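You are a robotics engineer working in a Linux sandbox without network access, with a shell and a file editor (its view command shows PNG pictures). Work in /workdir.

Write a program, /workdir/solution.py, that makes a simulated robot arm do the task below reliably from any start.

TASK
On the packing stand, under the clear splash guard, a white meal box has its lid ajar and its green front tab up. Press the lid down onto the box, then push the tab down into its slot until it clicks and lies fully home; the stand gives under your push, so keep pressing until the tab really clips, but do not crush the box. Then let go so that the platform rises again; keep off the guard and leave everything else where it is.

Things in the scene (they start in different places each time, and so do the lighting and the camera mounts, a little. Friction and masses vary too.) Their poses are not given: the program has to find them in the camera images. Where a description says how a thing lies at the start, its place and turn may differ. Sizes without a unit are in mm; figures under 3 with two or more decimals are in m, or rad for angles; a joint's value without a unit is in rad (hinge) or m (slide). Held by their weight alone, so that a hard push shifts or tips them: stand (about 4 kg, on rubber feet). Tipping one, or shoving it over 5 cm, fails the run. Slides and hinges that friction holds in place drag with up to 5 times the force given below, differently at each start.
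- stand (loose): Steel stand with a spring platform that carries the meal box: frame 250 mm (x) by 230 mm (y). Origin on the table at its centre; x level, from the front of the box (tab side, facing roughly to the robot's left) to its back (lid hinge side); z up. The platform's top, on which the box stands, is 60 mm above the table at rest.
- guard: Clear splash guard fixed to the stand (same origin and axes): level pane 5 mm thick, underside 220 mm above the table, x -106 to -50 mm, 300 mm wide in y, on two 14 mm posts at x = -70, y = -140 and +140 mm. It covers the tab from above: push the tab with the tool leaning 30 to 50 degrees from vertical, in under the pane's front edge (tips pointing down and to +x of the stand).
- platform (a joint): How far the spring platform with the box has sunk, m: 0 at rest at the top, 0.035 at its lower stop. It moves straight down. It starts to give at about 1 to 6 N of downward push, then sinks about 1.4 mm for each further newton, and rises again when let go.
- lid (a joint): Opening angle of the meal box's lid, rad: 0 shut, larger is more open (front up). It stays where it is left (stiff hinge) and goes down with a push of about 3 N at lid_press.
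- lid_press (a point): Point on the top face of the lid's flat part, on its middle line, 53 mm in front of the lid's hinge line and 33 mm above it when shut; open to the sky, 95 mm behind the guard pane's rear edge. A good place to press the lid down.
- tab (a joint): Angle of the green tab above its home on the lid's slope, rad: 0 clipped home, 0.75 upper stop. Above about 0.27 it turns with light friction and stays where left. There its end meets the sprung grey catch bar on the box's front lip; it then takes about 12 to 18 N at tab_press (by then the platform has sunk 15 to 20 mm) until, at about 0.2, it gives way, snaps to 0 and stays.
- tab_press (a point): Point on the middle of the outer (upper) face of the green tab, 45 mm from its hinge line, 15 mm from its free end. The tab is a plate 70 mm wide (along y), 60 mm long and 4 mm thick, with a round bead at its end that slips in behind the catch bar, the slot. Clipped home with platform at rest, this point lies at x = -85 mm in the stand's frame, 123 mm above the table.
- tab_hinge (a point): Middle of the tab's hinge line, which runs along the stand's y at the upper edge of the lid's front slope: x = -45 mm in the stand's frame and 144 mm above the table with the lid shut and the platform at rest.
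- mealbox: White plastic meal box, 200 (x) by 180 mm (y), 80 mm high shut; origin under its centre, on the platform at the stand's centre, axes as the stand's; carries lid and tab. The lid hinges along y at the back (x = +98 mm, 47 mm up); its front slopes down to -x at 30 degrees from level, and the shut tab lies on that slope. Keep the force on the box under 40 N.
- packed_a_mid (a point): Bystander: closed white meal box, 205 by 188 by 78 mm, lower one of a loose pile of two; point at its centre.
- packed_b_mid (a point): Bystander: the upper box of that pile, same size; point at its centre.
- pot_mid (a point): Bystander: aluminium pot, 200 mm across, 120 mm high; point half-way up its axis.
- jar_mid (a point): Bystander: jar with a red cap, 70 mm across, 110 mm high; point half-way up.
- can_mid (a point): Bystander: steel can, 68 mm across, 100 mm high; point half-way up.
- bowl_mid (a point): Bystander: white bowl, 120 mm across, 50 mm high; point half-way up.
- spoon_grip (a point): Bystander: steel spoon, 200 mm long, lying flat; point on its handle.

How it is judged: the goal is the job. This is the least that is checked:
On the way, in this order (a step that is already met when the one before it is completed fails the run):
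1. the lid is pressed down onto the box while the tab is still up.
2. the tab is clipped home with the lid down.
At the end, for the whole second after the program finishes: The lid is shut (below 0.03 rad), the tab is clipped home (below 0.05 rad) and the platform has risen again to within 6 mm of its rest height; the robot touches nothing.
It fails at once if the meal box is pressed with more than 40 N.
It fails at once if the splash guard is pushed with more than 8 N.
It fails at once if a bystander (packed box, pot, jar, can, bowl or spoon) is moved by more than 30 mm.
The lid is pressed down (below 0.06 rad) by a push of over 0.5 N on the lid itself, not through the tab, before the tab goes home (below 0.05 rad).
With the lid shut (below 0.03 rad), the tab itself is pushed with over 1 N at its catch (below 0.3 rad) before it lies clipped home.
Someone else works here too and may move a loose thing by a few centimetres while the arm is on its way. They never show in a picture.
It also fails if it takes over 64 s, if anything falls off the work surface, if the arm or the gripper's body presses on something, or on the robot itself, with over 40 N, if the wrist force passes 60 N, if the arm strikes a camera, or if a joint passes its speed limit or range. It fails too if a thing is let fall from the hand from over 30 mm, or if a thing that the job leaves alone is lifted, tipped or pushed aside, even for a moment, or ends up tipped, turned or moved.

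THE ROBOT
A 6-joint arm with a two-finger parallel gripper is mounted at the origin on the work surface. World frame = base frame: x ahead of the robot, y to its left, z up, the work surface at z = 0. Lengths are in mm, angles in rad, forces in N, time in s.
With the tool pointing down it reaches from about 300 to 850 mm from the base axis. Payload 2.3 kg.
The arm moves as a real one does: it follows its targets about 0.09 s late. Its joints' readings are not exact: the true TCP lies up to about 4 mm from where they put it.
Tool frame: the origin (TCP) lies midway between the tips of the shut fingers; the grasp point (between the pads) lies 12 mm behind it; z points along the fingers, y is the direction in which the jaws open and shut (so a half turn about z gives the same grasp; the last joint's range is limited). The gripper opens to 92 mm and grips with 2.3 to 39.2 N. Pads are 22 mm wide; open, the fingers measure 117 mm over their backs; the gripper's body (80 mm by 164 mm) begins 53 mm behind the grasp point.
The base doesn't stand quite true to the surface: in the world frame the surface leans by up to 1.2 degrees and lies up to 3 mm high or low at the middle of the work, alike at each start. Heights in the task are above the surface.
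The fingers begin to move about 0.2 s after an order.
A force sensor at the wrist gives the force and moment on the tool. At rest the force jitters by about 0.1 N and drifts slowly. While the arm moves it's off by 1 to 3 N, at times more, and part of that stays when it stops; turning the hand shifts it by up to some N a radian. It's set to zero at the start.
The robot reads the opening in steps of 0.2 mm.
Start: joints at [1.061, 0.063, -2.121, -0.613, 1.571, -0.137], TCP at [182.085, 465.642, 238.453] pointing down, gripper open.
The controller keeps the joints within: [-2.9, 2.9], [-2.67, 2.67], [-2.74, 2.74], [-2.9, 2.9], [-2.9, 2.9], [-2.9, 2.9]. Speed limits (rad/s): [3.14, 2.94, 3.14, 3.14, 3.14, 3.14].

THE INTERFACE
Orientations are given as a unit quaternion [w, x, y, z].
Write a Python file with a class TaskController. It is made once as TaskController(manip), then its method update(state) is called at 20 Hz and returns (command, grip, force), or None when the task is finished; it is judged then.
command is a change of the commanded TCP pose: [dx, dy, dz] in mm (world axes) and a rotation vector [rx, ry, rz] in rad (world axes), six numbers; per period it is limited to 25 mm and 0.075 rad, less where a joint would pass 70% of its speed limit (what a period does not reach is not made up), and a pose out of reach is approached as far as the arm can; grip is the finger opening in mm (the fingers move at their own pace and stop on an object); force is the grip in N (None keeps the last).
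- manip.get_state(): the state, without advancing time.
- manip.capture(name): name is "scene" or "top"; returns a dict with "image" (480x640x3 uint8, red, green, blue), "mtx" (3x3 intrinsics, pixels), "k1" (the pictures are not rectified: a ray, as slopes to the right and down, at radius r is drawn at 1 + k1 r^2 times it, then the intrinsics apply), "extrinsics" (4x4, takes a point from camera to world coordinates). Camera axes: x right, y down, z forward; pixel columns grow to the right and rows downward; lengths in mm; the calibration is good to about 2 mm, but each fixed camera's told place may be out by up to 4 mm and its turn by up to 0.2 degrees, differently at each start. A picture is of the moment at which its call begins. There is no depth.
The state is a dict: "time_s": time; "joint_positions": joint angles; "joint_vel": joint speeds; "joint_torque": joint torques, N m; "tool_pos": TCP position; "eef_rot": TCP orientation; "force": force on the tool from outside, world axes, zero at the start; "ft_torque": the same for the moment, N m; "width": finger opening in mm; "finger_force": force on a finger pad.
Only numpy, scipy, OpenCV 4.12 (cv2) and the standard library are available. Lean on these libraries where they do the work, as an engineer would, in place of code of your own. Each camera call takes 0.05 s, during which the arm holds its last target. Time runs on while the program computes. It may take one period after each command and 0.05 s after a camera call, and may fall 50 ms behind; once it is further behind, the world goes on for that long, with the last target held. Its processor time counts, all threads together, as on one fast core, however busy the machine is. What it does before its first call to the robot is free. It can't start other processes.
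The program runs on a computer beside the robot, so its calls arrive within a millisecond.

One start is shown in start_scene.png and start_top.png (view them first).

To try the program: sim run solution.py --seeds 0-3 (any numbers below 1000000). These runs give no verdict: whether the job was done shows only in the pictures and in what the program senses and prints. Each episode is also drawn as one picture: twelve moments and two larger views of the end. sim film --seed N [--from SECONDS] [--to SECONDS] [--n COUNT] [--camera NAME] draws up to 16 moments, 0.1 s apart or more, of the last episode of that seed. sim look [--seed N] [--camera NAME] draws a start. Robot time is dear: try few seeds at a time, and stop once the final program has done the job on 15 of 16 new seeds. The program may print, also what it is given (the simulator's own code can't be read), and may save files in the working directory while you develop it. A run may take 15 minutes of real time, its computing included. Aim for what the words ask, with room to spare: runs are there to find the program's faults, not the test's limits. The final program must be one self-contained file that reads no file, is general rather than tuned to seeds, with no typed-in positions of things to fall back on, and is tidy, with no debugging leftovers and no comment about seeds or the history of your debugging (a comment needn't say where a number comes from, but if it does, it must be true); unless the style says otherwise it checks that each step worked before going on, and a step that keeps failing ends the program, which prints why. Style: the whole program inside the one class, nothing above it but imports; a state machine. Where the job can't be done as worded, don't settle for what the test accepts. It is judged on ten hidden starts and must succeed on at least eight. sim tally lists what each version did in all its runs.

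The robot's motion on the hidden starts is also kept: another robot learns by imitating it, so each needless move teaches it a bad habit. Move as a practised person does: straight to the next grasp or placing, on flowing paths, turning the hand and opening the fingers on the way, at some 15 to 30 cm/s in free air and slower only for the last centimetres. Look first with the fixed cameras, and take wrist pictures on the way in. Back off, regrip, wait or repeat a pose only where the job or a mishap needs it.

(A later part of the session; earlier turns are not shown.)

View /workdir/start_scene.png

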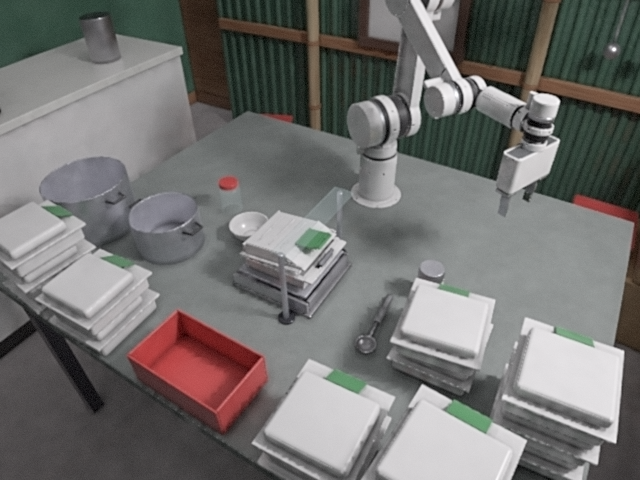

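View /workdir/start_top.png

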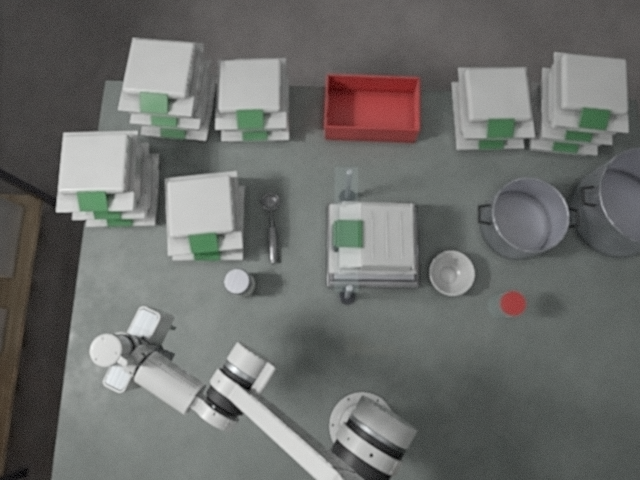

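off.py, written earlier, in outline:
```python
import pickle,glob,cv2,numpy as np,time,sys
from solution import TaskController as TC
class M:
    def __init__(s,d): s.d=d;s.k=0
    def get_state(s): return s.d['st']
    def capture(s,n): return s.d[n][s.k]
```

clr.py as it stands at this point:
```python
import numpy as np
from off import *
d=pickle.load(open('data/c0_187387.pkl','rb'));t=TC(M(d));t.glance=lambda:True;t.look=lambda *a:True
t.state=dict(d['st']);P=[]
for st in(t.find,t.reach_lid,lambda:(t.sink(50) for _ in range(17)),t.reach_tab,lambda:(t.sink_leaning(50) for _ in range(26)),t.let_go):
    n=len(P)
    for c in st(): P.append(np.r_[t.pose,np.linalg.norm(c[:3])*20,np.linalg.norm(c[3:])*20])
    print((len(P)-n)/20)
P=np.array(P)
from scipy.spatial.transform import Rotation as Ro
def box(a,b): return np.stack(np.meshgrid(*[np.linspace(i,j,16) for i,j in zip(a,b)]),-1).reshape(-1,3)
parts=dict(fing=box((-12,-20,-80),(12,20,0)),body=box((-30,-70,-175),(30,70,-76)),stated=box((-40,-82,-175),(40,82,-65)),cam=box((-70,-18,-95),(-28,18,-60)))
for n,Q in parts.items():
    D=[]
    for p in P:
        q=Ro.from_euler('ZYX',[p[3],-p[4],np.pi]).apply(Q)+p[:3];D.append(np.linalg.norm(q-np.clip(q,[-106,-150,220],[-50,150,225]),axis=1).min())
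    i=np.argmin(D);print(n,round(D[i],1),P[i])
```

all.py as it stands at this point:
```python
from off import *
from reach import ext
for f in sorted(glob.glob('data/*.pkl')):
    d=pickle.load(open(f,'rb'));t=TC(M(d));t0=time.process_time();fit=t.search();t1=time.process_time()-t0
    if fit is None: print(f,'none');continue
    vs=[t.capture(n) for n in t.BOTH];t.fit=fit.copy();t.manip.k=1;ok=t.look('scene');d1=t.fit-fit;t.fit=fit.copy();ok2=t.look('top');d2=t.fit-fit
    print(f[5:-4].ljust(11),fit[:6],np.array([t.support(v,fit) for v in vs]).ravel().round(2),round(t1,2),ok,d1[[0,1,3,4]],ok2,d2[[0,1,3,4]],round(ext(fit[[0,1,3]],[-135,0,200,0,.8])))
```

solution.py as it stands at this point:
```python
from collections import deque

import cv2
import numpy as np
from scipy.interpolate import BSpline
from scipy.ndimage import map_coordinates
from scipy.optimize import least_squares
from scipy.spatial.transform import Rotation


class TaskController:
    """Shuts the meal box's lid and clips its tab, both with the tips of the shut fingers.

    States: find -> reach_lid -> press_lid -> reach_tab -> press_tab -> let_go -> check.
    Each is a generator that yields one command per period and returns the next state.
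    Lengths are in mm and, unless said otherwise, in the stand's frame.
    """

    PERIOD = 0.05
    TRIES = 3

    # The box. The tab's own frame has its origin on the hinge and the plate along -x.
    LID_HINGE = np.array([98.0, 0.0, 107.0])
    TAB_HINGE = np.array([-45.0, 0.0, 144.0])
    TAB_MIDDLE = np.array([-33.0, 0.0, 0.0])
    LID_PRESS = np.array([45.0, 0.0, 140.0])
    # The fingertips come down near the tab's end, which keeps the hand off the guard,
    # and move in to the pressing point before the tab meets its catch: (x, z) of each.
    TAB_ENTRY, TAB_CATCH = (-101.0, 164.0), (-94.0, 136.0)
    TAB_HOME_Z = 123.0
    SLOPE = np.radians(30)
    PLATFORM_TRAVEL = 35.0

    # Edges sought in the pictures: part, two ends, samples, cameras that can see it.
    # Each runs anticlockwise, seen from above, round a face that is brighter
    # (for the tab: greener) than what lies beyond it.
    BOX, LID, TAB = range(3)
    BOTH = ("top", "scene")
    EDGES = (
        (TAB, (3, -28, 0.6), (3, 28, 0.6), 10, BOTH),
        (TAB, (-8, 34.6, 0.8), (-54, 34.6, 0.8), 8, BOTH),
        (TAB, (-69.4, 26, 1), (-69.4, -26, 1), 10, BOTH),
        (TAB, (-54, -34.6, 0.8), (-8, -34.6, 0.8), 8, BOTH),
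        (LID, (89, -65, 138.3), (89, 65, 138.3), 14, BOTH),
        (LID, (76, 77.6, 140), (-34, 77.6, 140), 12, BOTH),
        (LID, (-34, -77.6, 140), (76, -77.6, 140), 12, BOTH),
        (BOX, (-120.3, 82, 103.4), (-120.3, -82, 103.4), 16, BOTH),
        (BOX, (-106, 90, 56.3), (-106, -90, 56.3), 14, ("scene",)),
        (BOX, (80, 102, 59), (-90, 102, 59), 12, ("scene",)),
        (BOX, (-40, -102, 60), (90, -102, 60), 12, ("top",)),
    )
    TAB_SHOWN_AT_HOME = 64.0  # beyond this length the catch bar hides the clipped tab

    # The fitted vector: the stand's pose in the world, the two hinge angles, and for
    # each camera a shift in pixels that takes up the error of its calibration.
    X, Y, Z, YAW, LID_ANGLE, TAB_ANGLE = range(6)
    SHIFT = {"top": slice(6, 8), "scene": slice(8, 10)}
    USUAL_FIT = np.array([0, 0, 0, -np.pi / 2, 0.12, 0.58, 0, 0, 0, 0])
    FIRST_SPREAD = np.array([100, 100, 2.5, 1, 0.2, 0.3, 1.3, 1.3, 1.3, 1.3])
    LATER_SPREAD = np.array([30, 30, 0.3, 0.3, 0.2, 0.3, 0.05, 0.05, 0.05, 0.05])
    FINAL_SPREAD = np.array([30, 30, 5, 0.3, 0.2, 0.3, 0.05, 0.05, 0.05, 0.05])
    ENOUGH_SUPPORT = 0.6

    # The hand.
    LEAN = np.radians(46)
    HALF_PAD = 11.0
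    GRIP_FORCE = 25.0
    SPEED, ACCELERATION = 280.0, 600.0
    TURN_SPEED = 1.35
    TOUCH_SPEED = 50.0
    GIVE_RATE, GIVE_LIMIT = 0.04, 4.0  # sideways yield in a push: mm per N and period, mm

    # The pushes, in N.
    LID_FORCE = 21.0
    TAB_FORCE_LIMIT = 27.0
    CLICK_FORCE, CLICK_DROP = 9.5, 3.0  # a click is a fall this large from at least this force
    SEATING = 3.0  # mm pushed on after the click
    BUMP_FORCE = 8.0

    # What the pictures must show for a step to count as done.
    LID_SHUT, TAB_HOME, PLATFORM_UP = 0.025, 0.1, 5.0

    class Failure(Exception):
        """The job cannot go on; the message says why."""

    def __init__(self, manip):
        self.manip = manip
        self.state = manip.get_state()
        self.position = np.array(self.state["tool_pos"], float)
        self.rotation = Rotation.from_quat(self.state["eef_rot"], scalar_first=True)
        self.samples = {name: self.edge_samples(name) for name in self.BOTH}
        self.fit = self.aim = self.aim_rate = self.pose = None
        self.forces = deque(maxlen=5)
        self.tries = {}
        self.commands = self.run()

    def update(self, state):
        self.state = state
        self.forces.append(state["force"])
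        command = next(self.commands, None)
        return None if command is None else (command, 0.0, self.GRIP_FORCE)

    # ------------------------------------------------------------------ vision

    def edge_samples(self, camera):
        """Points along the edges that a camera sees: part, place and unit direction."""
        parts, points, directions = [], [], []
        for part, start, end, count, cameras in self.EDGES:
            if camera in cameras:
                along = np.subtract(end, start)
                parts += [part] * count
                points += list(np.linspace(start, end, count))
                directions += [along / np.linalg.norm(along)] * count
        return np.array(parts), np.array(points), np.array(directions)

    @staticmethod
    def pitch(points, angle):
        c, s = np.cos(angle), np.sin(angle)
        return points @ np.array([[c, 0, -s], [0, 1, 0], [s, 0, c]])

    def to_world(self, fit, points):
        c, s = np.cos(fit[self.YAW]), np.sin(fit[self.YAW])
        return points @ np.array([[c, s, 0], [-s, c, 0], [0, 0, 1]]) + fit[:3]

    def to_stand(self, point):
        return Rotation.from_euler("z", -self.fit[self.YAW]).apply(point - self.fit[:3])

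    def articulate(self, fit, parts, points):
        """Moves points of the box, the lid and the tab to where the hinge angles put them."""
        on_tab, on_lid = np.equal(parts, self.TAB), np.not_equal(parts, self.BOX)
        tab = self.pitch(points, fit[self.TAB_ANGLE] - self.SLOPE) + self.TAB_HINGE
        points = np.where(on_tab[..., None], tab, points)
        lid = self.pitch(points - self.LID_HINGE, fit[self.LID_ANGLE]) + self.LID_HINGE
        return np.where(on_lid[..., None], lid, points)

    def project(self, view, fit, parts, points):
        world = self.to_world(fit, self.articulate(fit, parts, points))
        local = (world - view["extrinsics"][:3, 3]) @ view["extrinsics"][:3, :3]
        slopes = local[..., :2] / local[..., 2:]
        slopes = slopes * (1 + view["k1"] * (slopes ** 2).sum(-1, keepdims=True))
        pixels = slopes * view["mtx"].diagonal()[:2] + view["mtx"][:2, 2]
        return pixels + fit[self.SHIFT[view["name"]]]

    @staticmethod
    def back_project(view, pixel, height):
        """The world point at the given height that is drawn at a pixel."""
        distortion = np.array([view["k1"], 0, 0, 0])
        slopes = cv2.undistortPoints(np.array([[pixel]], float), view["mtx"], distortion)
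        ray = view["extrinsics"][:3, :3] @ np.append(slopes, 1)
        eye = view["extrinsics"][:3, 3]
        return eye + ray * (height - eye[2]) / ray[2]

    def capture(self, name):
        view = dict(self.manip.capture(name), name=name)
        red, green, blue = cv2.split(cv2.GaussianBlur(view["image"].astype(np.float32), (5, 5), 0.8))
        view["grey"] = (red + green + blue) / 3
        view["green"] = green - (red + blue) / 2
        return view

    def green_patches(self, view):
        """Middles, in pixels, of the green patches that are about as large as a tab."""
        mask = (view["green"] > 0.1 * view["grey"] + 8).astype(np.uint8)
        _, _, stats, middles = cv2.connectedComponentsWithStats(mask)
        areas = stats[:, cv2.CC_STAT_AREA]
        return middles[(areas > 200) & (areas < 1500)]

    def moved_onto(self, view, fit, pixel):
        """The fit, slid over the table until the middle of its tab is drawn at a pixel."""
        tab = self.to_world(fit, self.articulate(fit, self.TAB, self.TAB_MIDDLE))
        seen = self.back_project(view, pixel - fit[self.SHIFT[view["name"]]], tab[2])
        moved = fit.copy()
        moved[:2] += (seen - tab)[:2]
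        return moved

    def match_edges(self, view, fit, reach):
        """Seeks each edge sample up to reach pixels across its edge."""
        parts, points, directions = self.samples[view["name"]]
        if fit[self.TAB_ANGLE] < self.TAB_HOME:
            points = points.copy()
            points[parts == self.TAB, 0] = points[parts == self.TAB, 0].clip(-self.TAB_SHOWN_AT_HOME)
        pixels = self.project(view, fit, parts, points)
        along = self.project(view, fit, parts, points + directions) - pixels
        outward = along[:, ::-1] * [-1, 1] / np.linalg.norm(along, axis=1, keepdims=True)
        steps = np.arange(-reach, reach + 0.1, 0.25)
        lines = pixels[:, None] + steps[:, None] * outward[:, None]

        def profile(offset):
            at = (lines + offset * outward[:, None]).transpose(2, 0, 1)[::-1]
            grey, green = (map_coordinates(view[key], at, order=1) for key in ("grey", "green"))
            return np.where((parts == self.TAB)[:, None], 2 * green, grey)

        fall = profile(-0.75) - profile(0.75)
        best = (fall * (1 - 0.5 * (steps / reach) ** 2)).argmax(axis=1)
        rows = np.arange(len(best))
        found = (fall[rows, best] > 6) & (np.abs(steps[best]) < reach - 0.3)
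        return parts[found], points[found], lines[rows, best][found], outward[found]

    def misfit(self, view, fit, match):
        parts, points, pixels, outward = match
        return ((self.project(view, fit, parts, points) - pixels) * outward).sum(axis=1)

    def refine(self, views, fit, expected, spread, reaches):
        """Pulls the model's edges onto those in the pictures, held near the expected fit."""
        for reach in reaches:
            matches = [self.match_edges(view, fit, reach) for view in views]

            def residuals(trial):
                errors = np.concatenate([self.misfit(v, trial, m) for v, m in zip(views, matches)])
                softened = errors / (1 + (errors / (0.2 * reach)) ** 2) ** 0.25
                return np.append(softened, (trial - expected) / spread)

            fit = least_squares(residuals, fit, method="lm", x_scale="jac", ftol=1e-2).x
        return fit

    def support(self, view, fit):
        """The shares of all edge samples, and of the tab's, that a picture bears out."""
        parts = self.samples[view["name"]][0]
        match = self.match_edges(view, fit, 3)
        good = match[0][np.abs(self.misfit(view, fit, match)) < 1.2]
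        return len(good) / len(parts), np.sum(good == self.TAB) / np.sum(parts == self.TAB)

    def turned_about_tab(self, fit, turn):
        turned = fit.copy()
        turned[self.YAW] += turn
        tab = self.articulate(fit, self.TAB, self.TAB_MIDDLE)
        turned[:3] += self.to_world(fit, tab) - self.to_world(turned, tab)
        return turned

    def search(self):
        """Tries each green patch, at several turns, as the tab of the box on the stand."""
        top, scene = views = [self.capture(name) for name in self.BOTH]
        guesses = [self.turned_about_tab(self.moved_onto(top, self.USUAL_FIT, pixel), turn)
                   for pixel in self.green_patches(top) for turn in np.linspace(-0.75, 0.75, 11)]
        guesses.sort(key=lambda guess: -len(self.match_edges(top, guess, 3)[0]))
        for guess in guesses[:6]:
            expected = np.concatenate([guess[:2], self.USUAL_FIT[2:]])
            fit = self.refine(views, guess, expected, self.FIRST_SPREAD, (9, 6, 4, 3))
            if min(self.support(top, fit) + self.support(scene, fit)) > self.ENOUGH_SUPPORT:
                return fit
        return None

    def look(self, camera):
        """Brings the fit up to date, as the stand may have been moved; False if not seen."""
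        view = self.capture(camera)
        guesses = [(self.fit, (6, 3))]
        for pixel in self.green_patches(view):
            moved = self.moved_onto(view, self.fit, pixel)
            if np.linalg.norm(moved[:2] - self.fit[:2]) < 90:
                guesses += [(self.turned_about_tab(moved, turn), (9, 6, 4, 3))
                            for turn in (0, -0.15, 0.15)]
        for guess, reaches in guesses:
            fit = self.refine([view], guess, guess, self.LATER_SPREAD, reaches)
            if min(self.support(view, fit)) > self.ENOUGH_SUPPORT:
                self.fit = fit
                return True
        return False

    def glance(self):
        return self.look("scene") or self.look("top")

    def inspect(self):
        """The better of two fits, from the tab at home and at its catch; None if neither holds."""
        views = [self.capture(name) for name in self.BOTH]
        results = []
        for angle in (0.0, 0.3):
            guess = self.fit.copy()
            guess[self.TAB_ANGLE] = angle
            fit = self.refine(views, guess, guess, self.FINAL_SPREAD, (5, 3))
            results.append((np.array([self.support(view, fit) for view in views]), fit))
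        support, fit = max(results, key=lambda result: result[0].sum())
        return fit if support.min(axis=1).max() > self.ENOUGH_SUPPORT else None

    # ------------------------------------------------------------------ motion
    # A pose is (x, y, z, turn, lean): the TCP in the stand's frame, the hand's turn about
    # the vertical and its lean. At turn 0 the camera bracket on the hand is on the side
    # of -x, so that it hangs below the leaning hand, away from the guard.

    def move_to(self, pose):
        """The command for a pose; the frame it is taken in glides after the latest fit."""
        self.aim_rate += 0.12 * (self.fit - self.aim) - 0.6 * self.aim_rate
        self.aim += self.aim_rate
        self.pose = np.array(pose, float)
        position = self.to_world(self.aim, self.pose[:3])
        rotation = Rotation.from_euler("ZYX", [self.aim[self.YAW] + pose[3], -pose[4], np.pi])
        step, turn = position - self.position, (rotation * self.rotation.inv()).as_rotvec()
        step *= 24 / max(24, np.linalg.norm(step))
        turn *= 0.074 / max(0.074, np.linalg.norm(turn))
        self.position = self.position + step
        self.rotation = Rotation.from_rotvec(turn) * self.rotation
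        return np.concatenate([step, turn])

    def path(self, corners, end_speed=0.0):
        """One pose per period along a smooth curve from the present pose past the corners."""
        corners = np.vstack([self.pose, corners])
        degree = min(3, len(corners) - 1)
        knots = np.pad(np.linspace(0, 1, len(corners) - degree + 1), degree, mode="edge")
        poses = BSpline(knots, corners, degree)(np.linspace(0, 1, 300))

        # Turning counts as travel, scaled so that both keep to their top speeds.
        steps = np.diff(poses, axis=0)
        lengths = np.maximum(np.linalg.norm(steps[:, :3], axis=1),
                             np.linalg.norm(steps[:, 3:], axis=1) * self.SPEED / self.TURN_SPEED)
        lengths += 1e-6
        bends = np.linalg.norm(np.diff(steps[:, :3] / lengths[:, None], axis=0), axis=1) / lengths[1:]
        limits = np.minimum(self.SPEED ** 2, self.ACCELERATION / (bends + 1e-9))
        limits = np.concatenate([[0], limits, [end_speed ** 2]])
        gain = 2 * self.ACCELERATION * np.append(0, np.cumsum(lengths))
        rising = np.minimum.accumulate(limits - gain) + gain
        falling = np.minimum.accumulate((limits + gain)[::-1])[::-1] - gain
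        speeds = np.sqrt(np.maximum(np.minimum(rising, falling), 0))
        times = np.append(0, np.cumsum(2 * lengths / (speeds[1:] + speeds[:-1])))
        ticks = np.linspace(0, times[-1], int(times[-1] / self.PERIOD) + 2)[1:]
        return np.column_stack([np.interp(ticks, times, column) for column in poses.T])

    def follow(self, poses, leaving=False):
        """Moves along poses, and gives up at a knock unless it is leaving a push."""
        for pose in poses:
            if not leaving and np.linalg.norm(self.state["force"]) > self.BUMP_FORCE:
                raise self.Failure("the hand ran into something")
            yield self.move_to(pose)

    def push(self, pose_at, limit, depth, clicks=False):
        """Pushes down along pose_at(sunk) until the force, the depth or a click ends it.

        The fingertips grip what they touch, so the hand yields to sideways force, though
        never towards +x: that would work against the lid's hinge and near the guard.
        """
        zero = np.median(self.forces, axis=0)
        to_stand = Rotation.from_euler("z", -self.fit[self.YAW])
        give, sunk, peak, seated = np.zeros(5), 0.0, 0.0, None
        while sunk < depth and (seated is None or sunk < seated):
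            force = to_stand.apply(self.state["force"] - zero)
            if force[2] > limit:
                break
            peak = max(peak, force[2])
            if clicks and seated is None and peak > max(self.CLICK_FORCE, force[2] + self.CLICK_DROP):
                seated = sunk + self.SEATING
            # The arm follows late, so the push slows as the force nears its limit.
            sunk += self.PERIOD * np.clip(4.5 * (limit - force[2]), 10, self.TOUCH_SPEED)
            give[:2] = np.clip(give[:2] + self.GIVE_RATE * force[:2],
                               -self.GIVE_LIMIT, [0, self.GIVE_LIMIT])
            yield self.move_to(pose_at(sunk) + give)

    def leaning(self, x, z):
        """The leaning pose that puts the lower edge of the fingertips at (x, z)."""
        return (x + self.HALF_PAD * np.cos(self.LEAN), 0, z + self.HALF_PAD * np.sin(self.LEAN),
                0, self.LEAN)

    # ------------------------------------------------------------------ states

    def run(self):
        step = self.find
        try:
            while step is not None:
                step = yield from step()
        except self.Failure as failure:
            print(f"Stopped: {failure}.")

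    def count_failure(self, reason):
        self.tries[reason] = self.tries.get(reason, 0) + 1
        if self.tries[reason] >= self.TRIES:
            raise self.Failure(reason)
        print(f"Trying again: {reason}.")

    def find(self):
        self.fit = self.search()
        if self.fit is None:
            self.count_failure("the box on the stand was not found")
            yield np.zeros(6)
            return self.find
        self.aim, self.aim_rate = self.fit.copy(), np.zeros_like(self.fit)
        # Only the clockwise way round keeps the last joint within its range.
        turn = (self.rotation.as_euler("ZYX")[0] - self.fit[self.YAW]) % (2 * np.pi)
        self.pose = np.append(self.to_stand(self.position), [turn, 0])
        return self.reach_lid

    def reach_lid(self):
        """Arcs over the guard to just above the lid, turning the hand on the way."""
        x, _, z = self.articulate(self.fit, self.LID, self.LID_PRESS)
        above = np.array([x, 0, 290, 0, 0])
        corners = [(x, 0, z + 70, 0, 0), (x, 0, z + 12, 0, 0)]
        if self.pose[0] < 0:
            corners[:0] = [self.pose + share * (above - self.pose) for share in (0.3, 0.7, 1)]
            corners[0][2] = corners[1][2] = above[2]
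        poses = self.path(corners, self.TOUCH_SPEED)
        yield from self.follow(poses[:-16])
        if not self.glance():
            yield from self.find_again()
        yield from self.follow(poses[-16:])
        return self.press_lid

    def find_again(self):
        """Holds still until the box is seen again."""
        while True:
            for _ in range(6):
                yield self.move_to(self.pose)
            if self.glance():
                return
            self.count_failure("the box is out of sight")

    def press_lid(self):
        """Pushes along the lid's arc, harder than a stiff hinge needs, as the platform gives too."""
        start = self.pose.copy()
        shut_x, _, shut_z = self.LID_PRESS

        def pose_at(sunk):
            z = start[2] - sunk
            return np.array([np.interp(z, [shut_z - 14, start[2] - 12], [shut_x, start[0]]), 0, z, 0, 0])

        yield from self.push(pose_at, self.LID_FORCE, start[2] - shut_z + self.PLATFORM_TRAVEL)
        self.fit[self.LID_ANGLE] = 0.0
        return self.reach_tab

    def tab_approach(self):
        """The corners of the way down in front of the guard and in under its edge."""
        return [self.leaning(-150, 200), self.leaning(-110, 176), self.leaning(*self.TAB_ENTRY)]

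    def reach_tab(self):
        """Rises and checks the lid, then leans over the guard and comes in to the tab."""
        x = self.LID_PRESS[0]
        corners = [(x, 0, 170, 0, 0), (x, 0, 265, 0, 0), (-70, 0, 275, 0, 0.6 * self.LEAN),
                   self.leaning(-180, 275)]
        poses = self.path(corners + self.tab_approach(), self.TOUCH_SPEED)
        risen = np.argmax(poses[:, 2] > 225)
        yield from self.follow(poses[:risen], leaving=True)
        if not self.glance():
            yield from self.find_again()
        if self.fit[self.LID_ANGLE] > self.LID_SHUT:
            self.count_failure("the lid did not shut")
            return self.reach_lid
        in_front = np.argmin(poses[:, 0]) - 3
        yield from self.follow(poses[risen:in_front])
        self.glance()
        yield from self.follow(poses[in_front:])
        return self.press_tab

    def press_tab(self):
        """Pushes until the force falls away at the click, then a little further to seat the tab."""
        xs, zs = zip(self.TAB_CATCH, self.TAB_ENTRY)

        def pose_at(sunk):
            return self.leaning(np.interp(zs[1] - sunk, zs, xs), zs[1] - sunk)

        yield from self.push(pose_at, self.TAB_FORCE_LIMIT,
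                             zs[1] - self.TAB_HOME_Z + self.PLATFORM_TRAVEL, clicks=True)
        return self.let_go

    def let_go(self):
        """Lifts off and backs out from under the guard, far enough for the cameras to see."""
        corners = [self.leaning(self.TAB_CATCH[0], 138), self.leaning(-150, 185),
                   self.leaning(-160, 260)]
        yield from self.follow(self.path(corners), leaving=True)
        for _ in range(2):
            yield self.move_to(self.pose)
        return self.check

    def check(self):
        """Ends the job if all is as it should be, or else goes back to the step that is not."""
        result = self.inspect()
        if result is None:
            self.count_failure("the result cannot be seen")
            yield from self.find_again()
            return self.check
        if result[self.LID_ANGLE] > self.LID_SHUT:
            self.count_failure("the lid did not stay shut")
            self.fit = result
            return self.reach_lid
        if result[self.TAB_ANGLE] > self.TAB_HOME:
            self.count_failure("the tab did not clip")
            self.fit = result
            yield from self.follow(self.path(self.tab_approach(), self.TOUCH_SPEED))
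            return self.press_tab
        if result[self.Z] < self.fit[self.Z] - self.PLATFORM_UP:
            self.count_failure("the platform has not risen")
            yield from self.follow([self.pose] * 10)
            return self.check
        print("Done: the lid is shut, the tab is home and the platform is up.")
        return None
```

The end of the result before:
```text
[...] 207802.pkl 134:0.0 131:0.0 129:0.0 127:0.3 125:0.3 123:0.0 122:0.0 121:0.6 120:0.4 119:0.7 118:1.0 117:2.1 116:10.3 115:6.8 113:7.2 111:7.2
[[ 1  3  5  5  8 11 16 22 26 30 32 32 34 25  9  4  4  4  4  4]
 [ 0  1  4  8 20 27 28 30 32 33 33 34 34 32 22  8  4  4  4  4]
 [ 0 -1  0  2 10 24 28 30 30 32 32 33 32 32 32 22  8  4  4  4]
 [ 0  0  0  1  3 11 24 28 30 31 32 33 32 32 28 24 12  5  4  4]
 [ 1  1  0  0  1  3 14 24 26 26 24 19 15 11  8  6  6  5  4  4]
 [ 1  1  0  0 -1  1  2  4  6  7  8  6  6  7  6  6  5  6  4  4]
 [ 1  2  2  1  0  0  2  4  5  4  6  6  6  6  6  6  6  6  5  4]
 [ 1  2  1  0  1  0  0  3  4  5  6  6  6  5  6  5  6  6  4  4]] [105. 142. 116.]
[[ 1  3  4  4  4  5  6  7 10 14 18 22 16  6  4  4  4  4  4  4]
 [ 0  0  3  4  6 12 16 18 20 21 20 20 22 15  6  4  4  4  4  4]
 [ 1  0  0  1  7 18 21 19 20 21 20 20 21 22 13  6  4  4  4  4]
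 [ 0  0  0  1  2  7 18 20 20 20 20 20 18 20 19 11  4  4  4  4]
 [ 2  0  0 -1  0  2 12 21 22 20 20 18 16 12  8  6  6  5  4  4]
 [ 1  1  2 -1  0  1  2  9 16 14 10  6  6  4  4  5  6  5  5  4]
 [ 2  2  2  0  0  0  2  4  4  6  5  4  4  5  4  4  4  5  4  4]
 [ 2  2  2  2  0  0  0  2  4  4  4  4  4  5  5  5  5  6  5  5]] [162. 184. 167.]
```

```bash
cd /workdir; cat > edit.py <<'E'
s=open('solution.py').read()
def sub(a,b,new):
    global s
    i=s.index(a);j=s.index(b,i) if b else len(s);s=s[:i]+new+s[j:]
def rep(a,b):
    global s
    assert a in s,a
    s=s.replace(a,b)
sub("    # The fingertips come down","    TAB_HOME_Z","")
sub("    PLATFORM_TRAVEL = 35.0","\n    # Edges sought","    PLATFORM_TRAVEL = 35.0\n    PLATFORM_STIFFNESS = 0.55  # N per mm of the hand's travel\n")
sub("    FIRST_SPREAD","    # What the pictures",'''    # How far each entry may be expected to differ from the guess, for each kind of look.
    FIRST_SPREAD = np.array([100, 100, 2.5, 1, 0.2, 0.3] + [1.3] * 4)
    UNMOVED_SPREAD = np.array([0.2, 0.2, 0.2, 0.001, 0.2, 0.3] + [0.05] * 4)
    MOVED_SPREAD = np.array([30, 30, 0.2, 0.3, 0.2, 0.3] + [0.05] * 4)
    FINAL_SPREAD = np.array([5, 5, 5, 0.05, 0.2, 0.3] + [0.05] * 4)
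    ENOUGH_SUPPORT = 0.6
    GREEN_LEVELS = (24, 14)  # the lower one finds a tab that glare has made pale

    # The arm's links, fitted to its joint and TCP readings.
    SHOULDER_HEIGHT, SIDE_OFFSET = 277.0, 68.3
    UPPER_ARM, FOREARM, WRIST_LINK, TOOL_LENGTH = 366.8, 319.2, 211.0, 220.8
    JOINT_RANGES = np.array([2.9, 2.67, 2.74, 2.9, 2.9, 2.9])

    # The hand and its speeds.
    HALF_PAD = 11.0
    GRIP_FORCE = 25.0
    SPEED, ACCELERATION, TOUCH_SPEED = 280.0, 600.0, 50.0
    TURN_SPEED, JOINT_SPEED = 1.35, 1.7
    GIVE_RATE, GIVE_LIMIT = 0.04, 4.0  # sideways yield in a push: mm per N and period, mm

    # The way of the fingertips on the tab, as (x, z, lean in degrees). They come down near
    # its end with a strong lean, which keeps the hand off the guard. Once under the guard
    # the hand straightens somewhat, which keeps it above the things in front of the stand.
    TAB_ENTRY, TAB_CATCH, TAB_SUNK = (-101, 164, 45), (-94, 136, 45), (-94, 100, 34)

    # The pushes, in N.
    LID_FORCE = 21.0
    TAB_FORCE_LIMIT = 27.0
    CLICK_DROP = 5.5
    BUMP_FORCE = 8.0
    SEATING = 2.0  # mm pushed on after the click

''')
sub("    def green_patches","    def moved_onto",'''    @staticmethod
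    def green_patches(view, level):
        """Middles, in pixels, of the green patches that are about as large as a tab."""
        _, _, stats, middles = cv2.connectedComponentsWithStats((view["green"] > level).astype(np.uint8))
        areas = stats[:, cv2.CC_STAT_AREA]
        return middles[(areas > 200) & (areas < 1500)]

''')
sub("    def search","    def glance",'''    def search(self):
        """Tries each green patch, at several turns, as the tab of the box on the stand."""
        top, scene = views = [self.capture(name) for name in self.BOTH]
        for source, level in product(views, self.GREEN_LEVELS):
            guesses = [self.turned_about_tab(self.moved_onto(source, self.USUAL_FIT, pixel), turn)
                       for pixel in self.green_patches(source, level)
                       for turn in np.linspace(-0.9, 0.9, 13)]
            guesses.sort(key=lambda guess: -len(self.match_edges(source, guess, 3)[0]))
            for guess in guesses[:4]:
                fit = self.refine(views, guess, self.FIRST_SPREAD, (9, 6, 4, 3))
                if min(self.support(top, fit) + self.support(scene, fit)) > self.ENOUGH_SUPPORT:
                    return fit
        return None

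    def look(self, camera):
        """Reads the hinge angles anew, and the stand's pose if it has moved; False if not seen."""
        view = self.capture(camera)
        fit = self.refine([view], self.fit, self.UNMOVED_SPREAD, (6, 3))
        support = self.support(view, fit)
        if support[0] < 0.8:
            for moved in self.moved_fits(view):
                moved_support = self.support(view, moved)
                if min(moved_support) > self.ENOUGH_SUPPORT and moved_support[0] > support[0] + 0.1:
                    fit, support = moved, moved_support
                if support[0] >= 0.8:
                    break
        if min(support) <= self.ENOUGH_SUPPORT:
            return False
        self.fit = fit
        return True

    def moved_fits(self, view):
        """Fits that start from the green patch nearest to where the tab was."""
        guesses = [self.moved_onto(view, self.fit, pixel)
                   for level in self.GREEN_LEVELS for pixel in self.green_patches(view, level)]
        guesses = [guess for guess in guesses if np.linalg.norm(guess[:2] - self.fit[:2]) < 90]
        if guesses:
            turned = [self.turned_about_tab(guesses[0], turn) for turn in np.linspace(-0.3, 0.3, 7)]
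            turned.sort(key=lambda guess: -self.support(view, guess)[0])
            for guess in turned[:2]:
                yield self.refine([view], guess, self.MOVED_SPREAD, (7, 4, 3))

''')
rep("Fits that start from the green patch nearest to where the tab was.","Fits that start from a green patch near where the tab was.")
rep("from collections import deque\n","from collections import deque\nfrom itertools import product\n")
rep("def refine(self, views, fit, expected, spread, reaches):","def refine(self, views, guess, spread, reaches):")
rep('held near the expected fit."""\n','held near the guess."""\n        fit = guess\n')
rep("(trial - expected) / spread","(trial - guess) / spread")
rep("self.refine(views, guess, guess, self.FINAL","self.refine(views, guess, self.FINAL")
sub("    def move_to","    # ------------------------------------------------------------------ states",'''    def world_pose(self, fit, poses):
        """The TCP's position and rotation in the world, for one pose or for an array of them."""
        turn, lean = poses[..., 3], poses[..., 4]
        angles = np.stack([fit[self.YAW] + turn, -lean, np.full_like(lean, np.pi)], axis=-1)
        return self.to_world(fit, poses[..., :3]), Rotation.from_euler("ZYX", angles)

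    def joint_angles(self, poses):
        """The joint angles, elbow up, for an array of poses that the arm must be able to reach."""
        positions, rotations = self.world_pose(self.fit, poses)
        wrist = positions - rotations.apply([0, 0, self.TOOL_LENGTH])
        q1 = (np.arctan2(wrist[:, 1], wrist[:, 0])
              - np.arcsin(self.SIDE_OFFSET / np.hypot(wrist[:, 0], wrist[:, 1])))
        to_arm = Rotation.from_euler("z", -q1[:, None])
        wrist, axes = to_arm.apply(wrist), (to_arm * rotations).as_matrix()
        tool_x, tool_z = axes[..., 0], axes[..., 2]
        pitch = np.arctan2(-tool_z[:, 2], tool_z[:, 0])
        link = np.column_stack([np.sin(pitch), np.zeros_like(pitch), np.cos(pitch)])
        out, _, up = (wrist - self.WRIST_LINK * link - [0, 0, self.SHOULDER_HEIGHT]).T
        upper, fore = self.UPPER_ARM, self.FOREARM
        elbow = (out ** 2 + up ** 2 - upper ** 2 - fore ** 2) / (2 * upper * fore)
        q3 = -np.arccos(elbow.clip(-1, 1))
        q2 = np.arctan2(out, up) + np.arctan2(fore * np.sin(q3), upper + fore * np.cos(q3))
        q6 = np.arctan2((tool_x * np.cross(tool_z, link)).sum(1), (tool_x * link).sum(1))
        joints = np.column_stack([q1, q2, q3, pitch - q2 + q3, np.arccos(-tool_z[:, 1]), q6])
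        if elbow.max() >= 1 or (np.abs(joints) > self.JOINT_RANGES).any():
            raise self.Failure("the arm cannot reach the stand where it lies")
        return joints

    def move_to(self, pose):
        """The command for a pose; the frame it is taken in glides after the latest fit."""
        self.aim_rate += 0.12 * (self.fit - self.aim) - 0.6 * self.aim_rate
        self.aim += self.aim_rate
        self.pose = np.array(pose, float)
        position, rotation = self.world_pose(self.aim, self.pose)
        step, turn = position - self.position, (rotation * self.rotation.inv()).as_rotvec()
        step *= 24 / max(24, np.linalg.norm(step))
        turn *= 0.074 / max(0.074, np.linalg.norm(turn))
        self.position = self.position + step
        self.rotation = Rotation.from_rotvec(turn) * self.rotation
        return np.concatenate([step, turn])

    def path(self, corners, end_speed=0.0):
        """One pose per period along a smooth curve from the present pose past the corners."""
        corners = np.vstack([self.pose, corners])
        degree = min(3, len(corners) - 1)
        knots = np.pad(np.linspace(0, 1, len(corners) - degree + 1), degree, mode="edge")
        poses = BSpline(knots, corners, degree)(np.linspace(0, 1, 300))

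        # The hand's turning and the joints' count as travel, so that all keep to their speeds.
        steps = np.diff(poses, axis=0)
        joint_steps = np.abs(np.diff(self.joint_angles(poses), axis=0)).max(axis=1)
        lengths = 1e-6 + np.max([np.linalg.norm(steps[:, :3], axis=1),
                                 np.linalg.norm(steps[:, 3:], axis=1) * self.SPEED / self.TURN_SPEED,
                                 joint_steps * self.SPEED / self.JOINT_SPEED], axis=0)

        # Squared speeds, limited in the bends and by the acceleration from either end.
        bends = np.linalg.norm(np.diff(steps[:, :3] / lengths[:, None], axis=0), axis=1) / lengths[1:]
        limits = np.minimum(self.SPEED ** 2, self.ACCELERATION / (bends + 1e-9))
        limits = np.concatenate([[0], limits, [end_speed ** 2]])
        gain = 2 * self.ACCELERATION * np.append(0, np.cumsum(lengths))
        rising = np.minimum.accumulate(limits - gain) + gain
        falling = np.minimum.accumulate((limits + gain)[::-1])[::-1] - gain
        speeds = np.sqrt(np.maximum(np.minimum(rising, falling), 0))
        times = np.append(0, np.cumsum(2 * lengths / (speeds[1:] + speeds[:-1])))
        ticks = np.linspace(0, times[-1], int(times[-1] / self.PERIOD) + 2)[1:]
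        return np.column_stack([np.interp(ticks, times, column) for column in poses.T])

    def follow(self, poses, leaving=False):
        """Moves along poses, and gives up at a knock unless it is leaving a push."""
        for pose in poses:
            if not leaving and np.linalg.norm(self.state["force"]) > self.BUMP_FORCE:
                raise self.Failure("the hand ran into something")
            yield self.move_to(pose)

    def hold(self, periods):
        for _ in range(periods):
            yield self.move_to(self.pose)

    def push(self, pose_at, limit, depth, click_below=-np.inf):
        """Pushes down along pose_at(sunk) until the force, the depth or a click ends it.

        A click is a fall of the force against what the platform's spring alone would give;
        it is listened for below the height click_below. The fingertips grip what they touch,
        so the hand yields to sideways force, but never towards +x: that would work against
        the lid's hinge and bring it nearer to the guard.
        """
        zero = np.median(self.forces, axis=0)
        to_stand = Rotation.from_euler("z", -self.fit[self.YAW])
        give, sunk, peak = np.zeros(5), 0.0, -np.inf
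        while sunk < depth:
            force = to_stand.apply(self.state["force"] - zero)
            if force[2] > limit:
                break
            height = self.to_stand(self.state["tool_pos"])[2]
            if height < click_below:
                load = force[2] + self.PLATFORM_STIFFNESS * height
                peak = max(peak, load)
                if load < peak - self.CLICK_DROP:
                    depth = min(depth, sunk + self.SEATING)
            # The arm follows late, so the push slows as the force nears its limit.
            sunk += self.PERIOD * np.clip(4.5 * (limit - force[2]), 10, self.TOUCH_SPEED)
            give[:2] = np.clip(give[:2] + self.GIVE_RATE * force[:2],
                               -self.GIVE_LIMIT, [0, self.GIVE_LIMIT])
            yield self.move_to(pose_at(sunk) + give)

    def leaning(self, x, z, degrees):
        """The leaning pose that puts the lower edge of the fingertips at (x, z)."""
        lean = np.radians(degrees)
        return np.array([x + self.HALF_PAD * np.cos(lean), 0, z + self.HALF_PAD * np.sin(lean), 0, lean])

''')
rep('''            for _ in range(6):
                yield self.move_to(self.pose)
''','''            yield from self.hold(6)
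''')
rep("poses[:-16]","poses[:-15]");rep("poses[-16:]","poses[-15:]")
sub("    def tab_approach","        poses = self.path(corners + ",'''    def tab_approach(self):
        """The corners of the way down in front of the guard and in under its edge."""
        return [self.leaning(-152, 200, 33), self.leaning(-112, 176, 44),
                self.leaning(*self.TAB_ENTRY)]

    def reach_tab(self):
        """Rises and checks the lid, then crosses the guard and leans in to the tab."""
        x = self.LID_PRESS[0]
        corners = [(x, 0, 170, 0, 0), (x, 0, 265, 0, 0), self.leaning(-75, 272, 10),
                   self.leaning(-180, 272, 22)]
''')
sub("        xs, zs = zip(self.TAB_CATCH","        return self.check",'''        xs, zs, leans = zip(self.TAB_SUNK, self.TAB_CATCH, self.TAB_ENTRY)

        def pose_at(sunk):
            z = zs[-1] - sunk
            return self.leaning(np.interp(z, zs, xs), z, np.interp(z, zs, leans))

        depth = zs[-1] - self.TAB_HOME_Z + self.PLATFORM_TRAVEL
        below_catch = self.leaning(*self.TAB_CATCH)[2] - 10
        yield from self.push(pose_at, self.TAB_FORCE_LIMIT, depth, below_catch)
        return self.let_go

    def let_go(self):
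        """Lifts off and backs out from under the guard, far enough for the cameras to see."""
        corners = [self.leaning(-96, 132, 44), self.leaning(-150, 180, 36),
                   self.leaning(-160, 260, 20)]
        yield from self.follow(self.path(corners), leaving=True)
        yield from self.hold(2)
''')
rep("yield from self.follow([self.pose] * 10)","yield from self.hold(10)")
open('solution.py','w').write(s)
E
python3 edit.py; cat > clr.py <<'E'
from off import *
from scipy.spatial.transform import Rotation as Ro
d=pickle.load(open('data/c6_176758.pkl','rb'));t=TC(M(d));t.glance=lambda:True;t.forces.append(np.zeros(3))
t.state=dict(d['st']);P=[]
for st in(t.find,t.reach_lid,t.press_lid,t.reach_tab,t.press_tab,t.let_go):
    n=len(P)
    for c in st(): P.append(np.r_[t.pose,np.linalg.norm(c[:3])*20,np.linalg.norm(c[3:])*20])
    print((len(P)-n)/20)
P=np.array(P);J=t.joint_angles(P[:,:5]);print(J[0],d['st']['joint_positions'],abs(np.diff(J,axis=0)).max(0)*20,J[:,2].max())
def box(a,b): return np.stack(np.meshgrid(*[np.linspace(i,j,16) for i,j in zip(a,b)]),-1).reshape(-1,3)
parts=dict(fing=box((-12,-20,-80),(12,20,0)),body=box((-30,-70,-175),(30,70,-76)),cam=box((-70,-18,-95),(-28,18,-60)))
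for n,Q in parts.items():
    D=[]
    for p in P:
        q=Ro.from_euler('ZYX',[p[3],-p[4],np.pi]).apply(Q)+p[:3];D.append(np.linalg.norm(q-np.clip(q,[-106,-150,220],[-50,150,225]),axis=1).min())
    i=np.argmin(D);print(n,round(D[i],1),P[i])
print(P[85::3].round(2))
E
python3 clr.py; python3 all.py | cut -c1-200
```

```text
0.0
3.2
1.05
2.35
1.55
1.25
[ 1.057  0.06  -2.123 -0.613  1.571 -0.131] [ 1.061  0.063 -2.121 -0.613  1.571 -0.137] [0.549 0.681 1.256 0.991 0.615 0.985] -0.9187479887828613
fing 12.8 [-98.892   0.    177.32    0.      0.772 123.607   0.315]
body 11.9 [-86.037   0.    139.089   0.      0.761  52.149   0.267]
cam 24.2 [ 44.296   0.    164.664   0.      0.001 251.527   0.012]
[[  45.      0.    106.27    0.      0.     31.07    0.  ]
 [  45.      0.    116.61    0.      0.    104.21    0.  ]
 [  44.86    0.    141.      0.      0.    192.24    0.  ]
 [  43.57    0.    178.43    0.      0.    275.62    0.02]
 [  37.61    0.    218.67    0.      0.01  259.05    0.09]
 [  24.41    0.    245.8     0.      0.03  178.24    0.16]
 [   1.49    0.    262.1     0.      0.07  205.02    0.3 ]
 [ -36.11    0.    270.78    0.      0.13  278.04    0.47]
 [ -77.74    0.    273.45    0.      0.21  278.14    0.51]
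 [-116.88    0.    273.16    0.      0.29  238.01    0.53]
 [-142.73    0.    267.31    0.      0.36  145.47    0.46]
 [-153.13    0.    255.65    0.      0.42  103.13    0.43]
 [-151.22    0.    235.03    0.      0.5   167.08    0.59]
 [-133.38    0.    207.26    0.      0.62  241.38    0.87]
 [-109.53    0.    186.18    0.      0.73  182.88    0.64]
 [ -95.46    0.    174.1     0.      0.78   94.1     0.18]
 [ -91.97    0.    166.78    0.      0.79   51.54    0.  ]
 [ -90.1     0.    159.28    0.      0.79   51.54    0.  ]
 [ -88.22    0.    151.78    0.      0.79   51.54    0.  ]
 [ -86.35    0.    144.28    0.      0.79   51.54    0.  ]
 [ -85.94    0.    136.48    0.      0.75   52.18    0.27]
 [ -85.64    0.    128.65    0.      0.71   52.25    0.27]
 [ -85.36    0.    120.81    0.      0.67   52.32    0.27]
 [ -85.1     0.    112.96    0.      0.63   52.39    0.27]
 [ -84.88    0.    105.15    0.      0.59   51.46    0.16]
 [ -84.88    0.     97.65    0.      0.59   50.      0.  ]
 [ -84.92    0.     93.24    0.      0.6    11.87    0.04]
 [ -86.22    0.    102.37    0.      0.63   89.14    0.26]
 [ -93.6     0.    124.84    0.      0.67  189.13    0.21]
 [-110.3     0.    157.73    0.      0.66  272.46    0.24]
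 [-129.3     0.    194.46    0.      0.58  275.76    0.63]
 [-142.53    0.    228.88    0.      0.47  218.24    0.69]
 [-148.03    0.    252.24    0.      0.39  130.94    0.46]
 [-149.58    0.    263.01    0.      0.35   43.35    0.16]
 [-149.66    0.    263.76    0.      0.35    0.      0.  ]]
c0_187387   [566.71 -58.73   0.77  -1.77   0.12   0.59] [1.   1.   0.94 1.  ] 0.2 True [-0.01 -0.    0.   -0.  ] True [ 0.01  0.   -0.    0.  ] 496
c1_189626   [ 611.65 -106.87    0.48   -1.8     0.08    0.61] [1.   1.   0.91 1.  ] 0.26 True [-0.01 -0.    0.   -0.  ] True [ 0.01 -0.   -0.    0.  ] 524
c2_191330   [599.6   90.95  -1.04  -1.52   0.09   0.55] [1.   1.   0.89 1.  ] 0.32 True [ 0.01 -0.   -0.   -0.  ] True [ 0.01  0.02 -0.    0.  ] 526
c3_216787   [565.22 -86.79  -0.14  -1.86   0.13   0.51] [1.   1.   0.93 1.  ] 0.23 True [ 0.01  0.01 -0.    0.  ] True [ 0.01 -0.03 -0.   -0.  ] 511
c4_186802   [542.82  26.8   -0.15  -1.73   0.14   0.57] [0.96 1.   1.   1.  ] 0.19 True [ 0.    0.01 -0.    0.  ] True [ 0.03 -0.02 -0.   -0.  ] 512
c5_194380   [ 624.17 -132.07    0.48   -1.21    0.11    0.61] [0.98 1.   0.88 1.  ] 0.2 True [ 0.01  0.02 -0.    0.  ] True [ 0.01 -0.02 -0.   -0.  ] 330
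c6_176758   [603.95  89.02   0.04  -1.95   0.1    0.62] [0.94 1.   0.98 1.  ] 0.19 True [-0. -0. -0. -0.] True [ 0.01 -0.02 -0.   -0.  ] 655
c7_207802   [ 515.66 -104.65    1.57   -1.5     0.1     0.63] [1.   1.   0.88 1.  ] 0.19 True [ 0.01  0.   -0.    0.  ] True [ 0.03 -0.01 -0.   -0.  ] 335
d10_186648  [ 561.44 -136.73   -1.29   -2.18    0.1     0.48] [0.92 1.   0.99 1.  ] 0.19 True [ 0.    0.01 -0.    0.  ] True [ 0.01 -0.01  0.    0.  ] 588
d11_202996  [454.01  68.82   0.37  -1.67   0.1    0.63] [0.88 1.   0.9  1.  ] 0.19 True [ 0.   -0.01 -0.    0.  ] True [ 0.01 -0.01 -0.    0.  ] 457
d12_219867  [507.74 -91.57   0.41  -1.7    0.1    0.44] [0.92 1.   0.97 1.  ] 0.19 True [ 0.  0. -0. -0.] True [ 0.01  0.   -0.    0.  ] 406
d13_195923  [560.12  53.93  -1.17  -1.62   0.1    0.53] [0.97 1.   0.86 1.  ] 0.2 True [ 0.02 -0.01  0.    0.  ] True [ 0.01 -0.02 -0.   -0.02] 507
d14_178630  [535.4    7.24  -2.56  -1.76   0.12   0.54] [1.   1.   0.96 1.  ] 0.21 True [ 0.01  0.   -0.    0.  ] True [-0.01 -0.02 -0.   -0.  ] 503
d15_219081  [456.97 -10.54   0.14  -1.75   0.09   0.53] [0.91 1.   0.91 1.  ] 0.2 True [-0.01  0.01 -0.    0.  ] True [ 0.01 -0.    0.    0.  ] 430
d16_220755  [491.07  35.26  -0.18  -1.36   0.13   0.43] [0.92 1.   0.95 1.  ] 0.21 True [-0.   -0.02 -0.   -0.  ] True [0.01 0.04 0.   0.01] 361
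d17_189703  [574.6   39.29   0.95  -1.42   0.1    0.57] [0.96 1.   1.   1.  ] 0.2 True [-0.01 -0.01 -0.   -0.01] True [-0.01  0.05 -0.    0.02] 439
d18_211119  [572.35 181.17   1.98  -1.7    0.11   0.58] [0.99 1.   0.97 1.  ] 0.19 True [-0.   -0.01 -0.   -0.  ] True [ 0.01  0.02 -0.    0.  ] 624
d19_216921  [516.16 135.62   1.75  -1.61   0.11   0.56] [1.   1.   0.99 1.  ] 0.2 True [-0.   -0.01 -0.   -0.  ] True [ 0.02  0.03 -0.    0.01] 529
d20_186770  [507.82 -67.1    0.07  -1.5    0.12   0.63] [0.96 1.   0.86 1.  ] 0.2 True [ 0.  0. -0. -0.] True [ 0.04 -0.01 -0.    0.  ] 350
d21_186325  [485.94  32.41  -0.8   -1.74   0.12   0.56] [1.   1.   0.97 1.  ] 0.19 True [ 0.01 -0.   -0.    0.  ] True [ 0.01 -0.01 -0.   -0.01] 476
d22_197509  [551.18  49.33  -0.83  -1.7    0.09   0.42] [1.   1.   0.92 1.  ] 0.19 True [-0.   -0.03  0.   -0.  ] True [ 0.03  0.01 -0.    0.  ] 522
d23_186761  [ 489.51 -116.28   -0.46   -2.14    0.12    0.52] [1.   1.   0.84 1.  ] 0.19 True [ 0.01  0.   -0.    0.  ] True [ 0.01 -0.04 -0.   -0.01] 516
d24_217056  [634.9  -58.88  -1.03  -1.43   0.1    0.43] [0.99 1.   0.92 1.  ] 0.19 True [ 0. -0. -0.  0.] True [-0.   -0.01 -0.   -0.  ] 436
d25_181608  [593.29 -50.89  -0.61  -1.25   0.15   0.62] [0.99 1.   0.99 1.  ] 0.19 True [-0.02  0.   -0.   -0.  ] True [0.   0.01 0.   0.01] 341
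d26_188724  [550.2  -15.76  -0.6   -1.83   0.13   0.55] [0.97 1.   0.94 1.  ] 0.19 True [ 0.    0.01 -0.    0.  ] True [ 0.01 -0.03  0.   -0.  ] 522
d27_212948  [484.21   3.96  -1.24  -1.69   0.13   0.46] [1.   1.   0.97 1.  ] 0.18 True [ 0.01  0.01 -0.    0.  ] True [ 0.06 -0.03  0.   -0.01] 440
d28_181565  [588.83  38.65   1.32  -1.09   0.1    0.56] [1.   1.   0.91 1.  ] 0.21 True [-0.01 -0.01 -0.   -0.  ] True [ 0.03  0.03 -0.    0.01] 336
d29_204707  [533.26 -48.25   0.79  -1.73   0.13   0.63] [1.   1.   0.93 1.  ] 0.23 True [-0.01  0.    0.   -0.  ] True [ 0.04 -0.01 -0.   -0.  ] 461
d30_208288  [588.7    4.46  -0.33  -1.1    0.13   0.62] [0.99 1.   0.81 1.  ] 0.19 True [ 0.01  0.01 -0.   -0.  ] True [ 0.01 -0.01  0.   -0.  ] 319
d31_209247  [483.25 -43.05   0.69  -2.31   0.12   0.48] [0.85 1.   0.92 1.  ] 0.2 True [-0.  0. -0.  0.] True [-0.   -0.01  0.   -0.  ] 575
d32_205360  [ 570.12 -185.76    1.91   -1.54    0.12    0.43] [0.96 1.   0.99 1.  ] 0.19 True [ 0.   -0.02 -0.   -0.  ] True [-0.01  0.04  0.    0.01] 367
d33_207422  [556.48  63.02   0.96  -1.81   0.09   0.62] [1.   1.   0.99 1.  ] 0.19 True [-0.01 -0.   -0.   -0.  ] True [ 0.02  0.04 -0.    0.01] 567
d34_188677  [ 484.24 -183.93    0.29   -1.96    0.1     0.51] [0.91 1.   0.97 1.  ] 0.18 True [-0.    0.01  0.   -0.  ] True [ 0.01 -0.   -0.    0.  ] 433
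d35_219000  [608.81 -90.53   0.46  -2.07   0.11   0.51] [0.88 1.   1.   1.  ] 0.2 True [-0.02  0.   -0.   -0.  ] True [0.01 0.02 0.   0.01] 613
d36_192033  [583.11  52.31   0.01  -1.97   0.11   0.61] [0.94 1.   0.97 1.  ] 0.19 True [-0.    0.01 -0.    0.  ] True [ 0.01 -0.02 -0.    0.  ] 623
d37_190496  [591.26   0.87   1.12  -1.56   0.15   0.4 ] [1.   1.   0.81 1.  ] 0.27 True [-0.02 -0.03 -0.   -0.  ] True [-0.01  0.06 -0.    0.01] 477
d38_197471  [584.82  69.54  -0.28  -0.89   0.13   0.41] [1.   1.   0.93 1.  ] 0.16 True [ 0.01  0.02 -0.    0.  ] True [ 0.01  0.03 -0.    0.01] 289
d39_185463  [494.35  88.57   2.35  -1.34   0.11   0.48] [0.98 1.   0.91 1.  ] 0.53 True [ 0.   -0.01 -0.   -0.  ] True [0.02 0.02 0.   0.01] 397
d8_199700   [571.86  28.3    0.28  -2.23   0.1    0.47] [0.92 1.   0.99 1.  ] 0.21 True [ 0.  0. -0. -0.] True [ 0.01  0.   -0.   -0.  ] 662
d9_214615   [531.28  72.72   1.64  -1.42   0.12   0.51] [0.98 1.   0.99 1.  ] 0.2 True [-0.03 -0.01  0.   -0.  ] True [-0.    0.05  0.    0.01] 433
```

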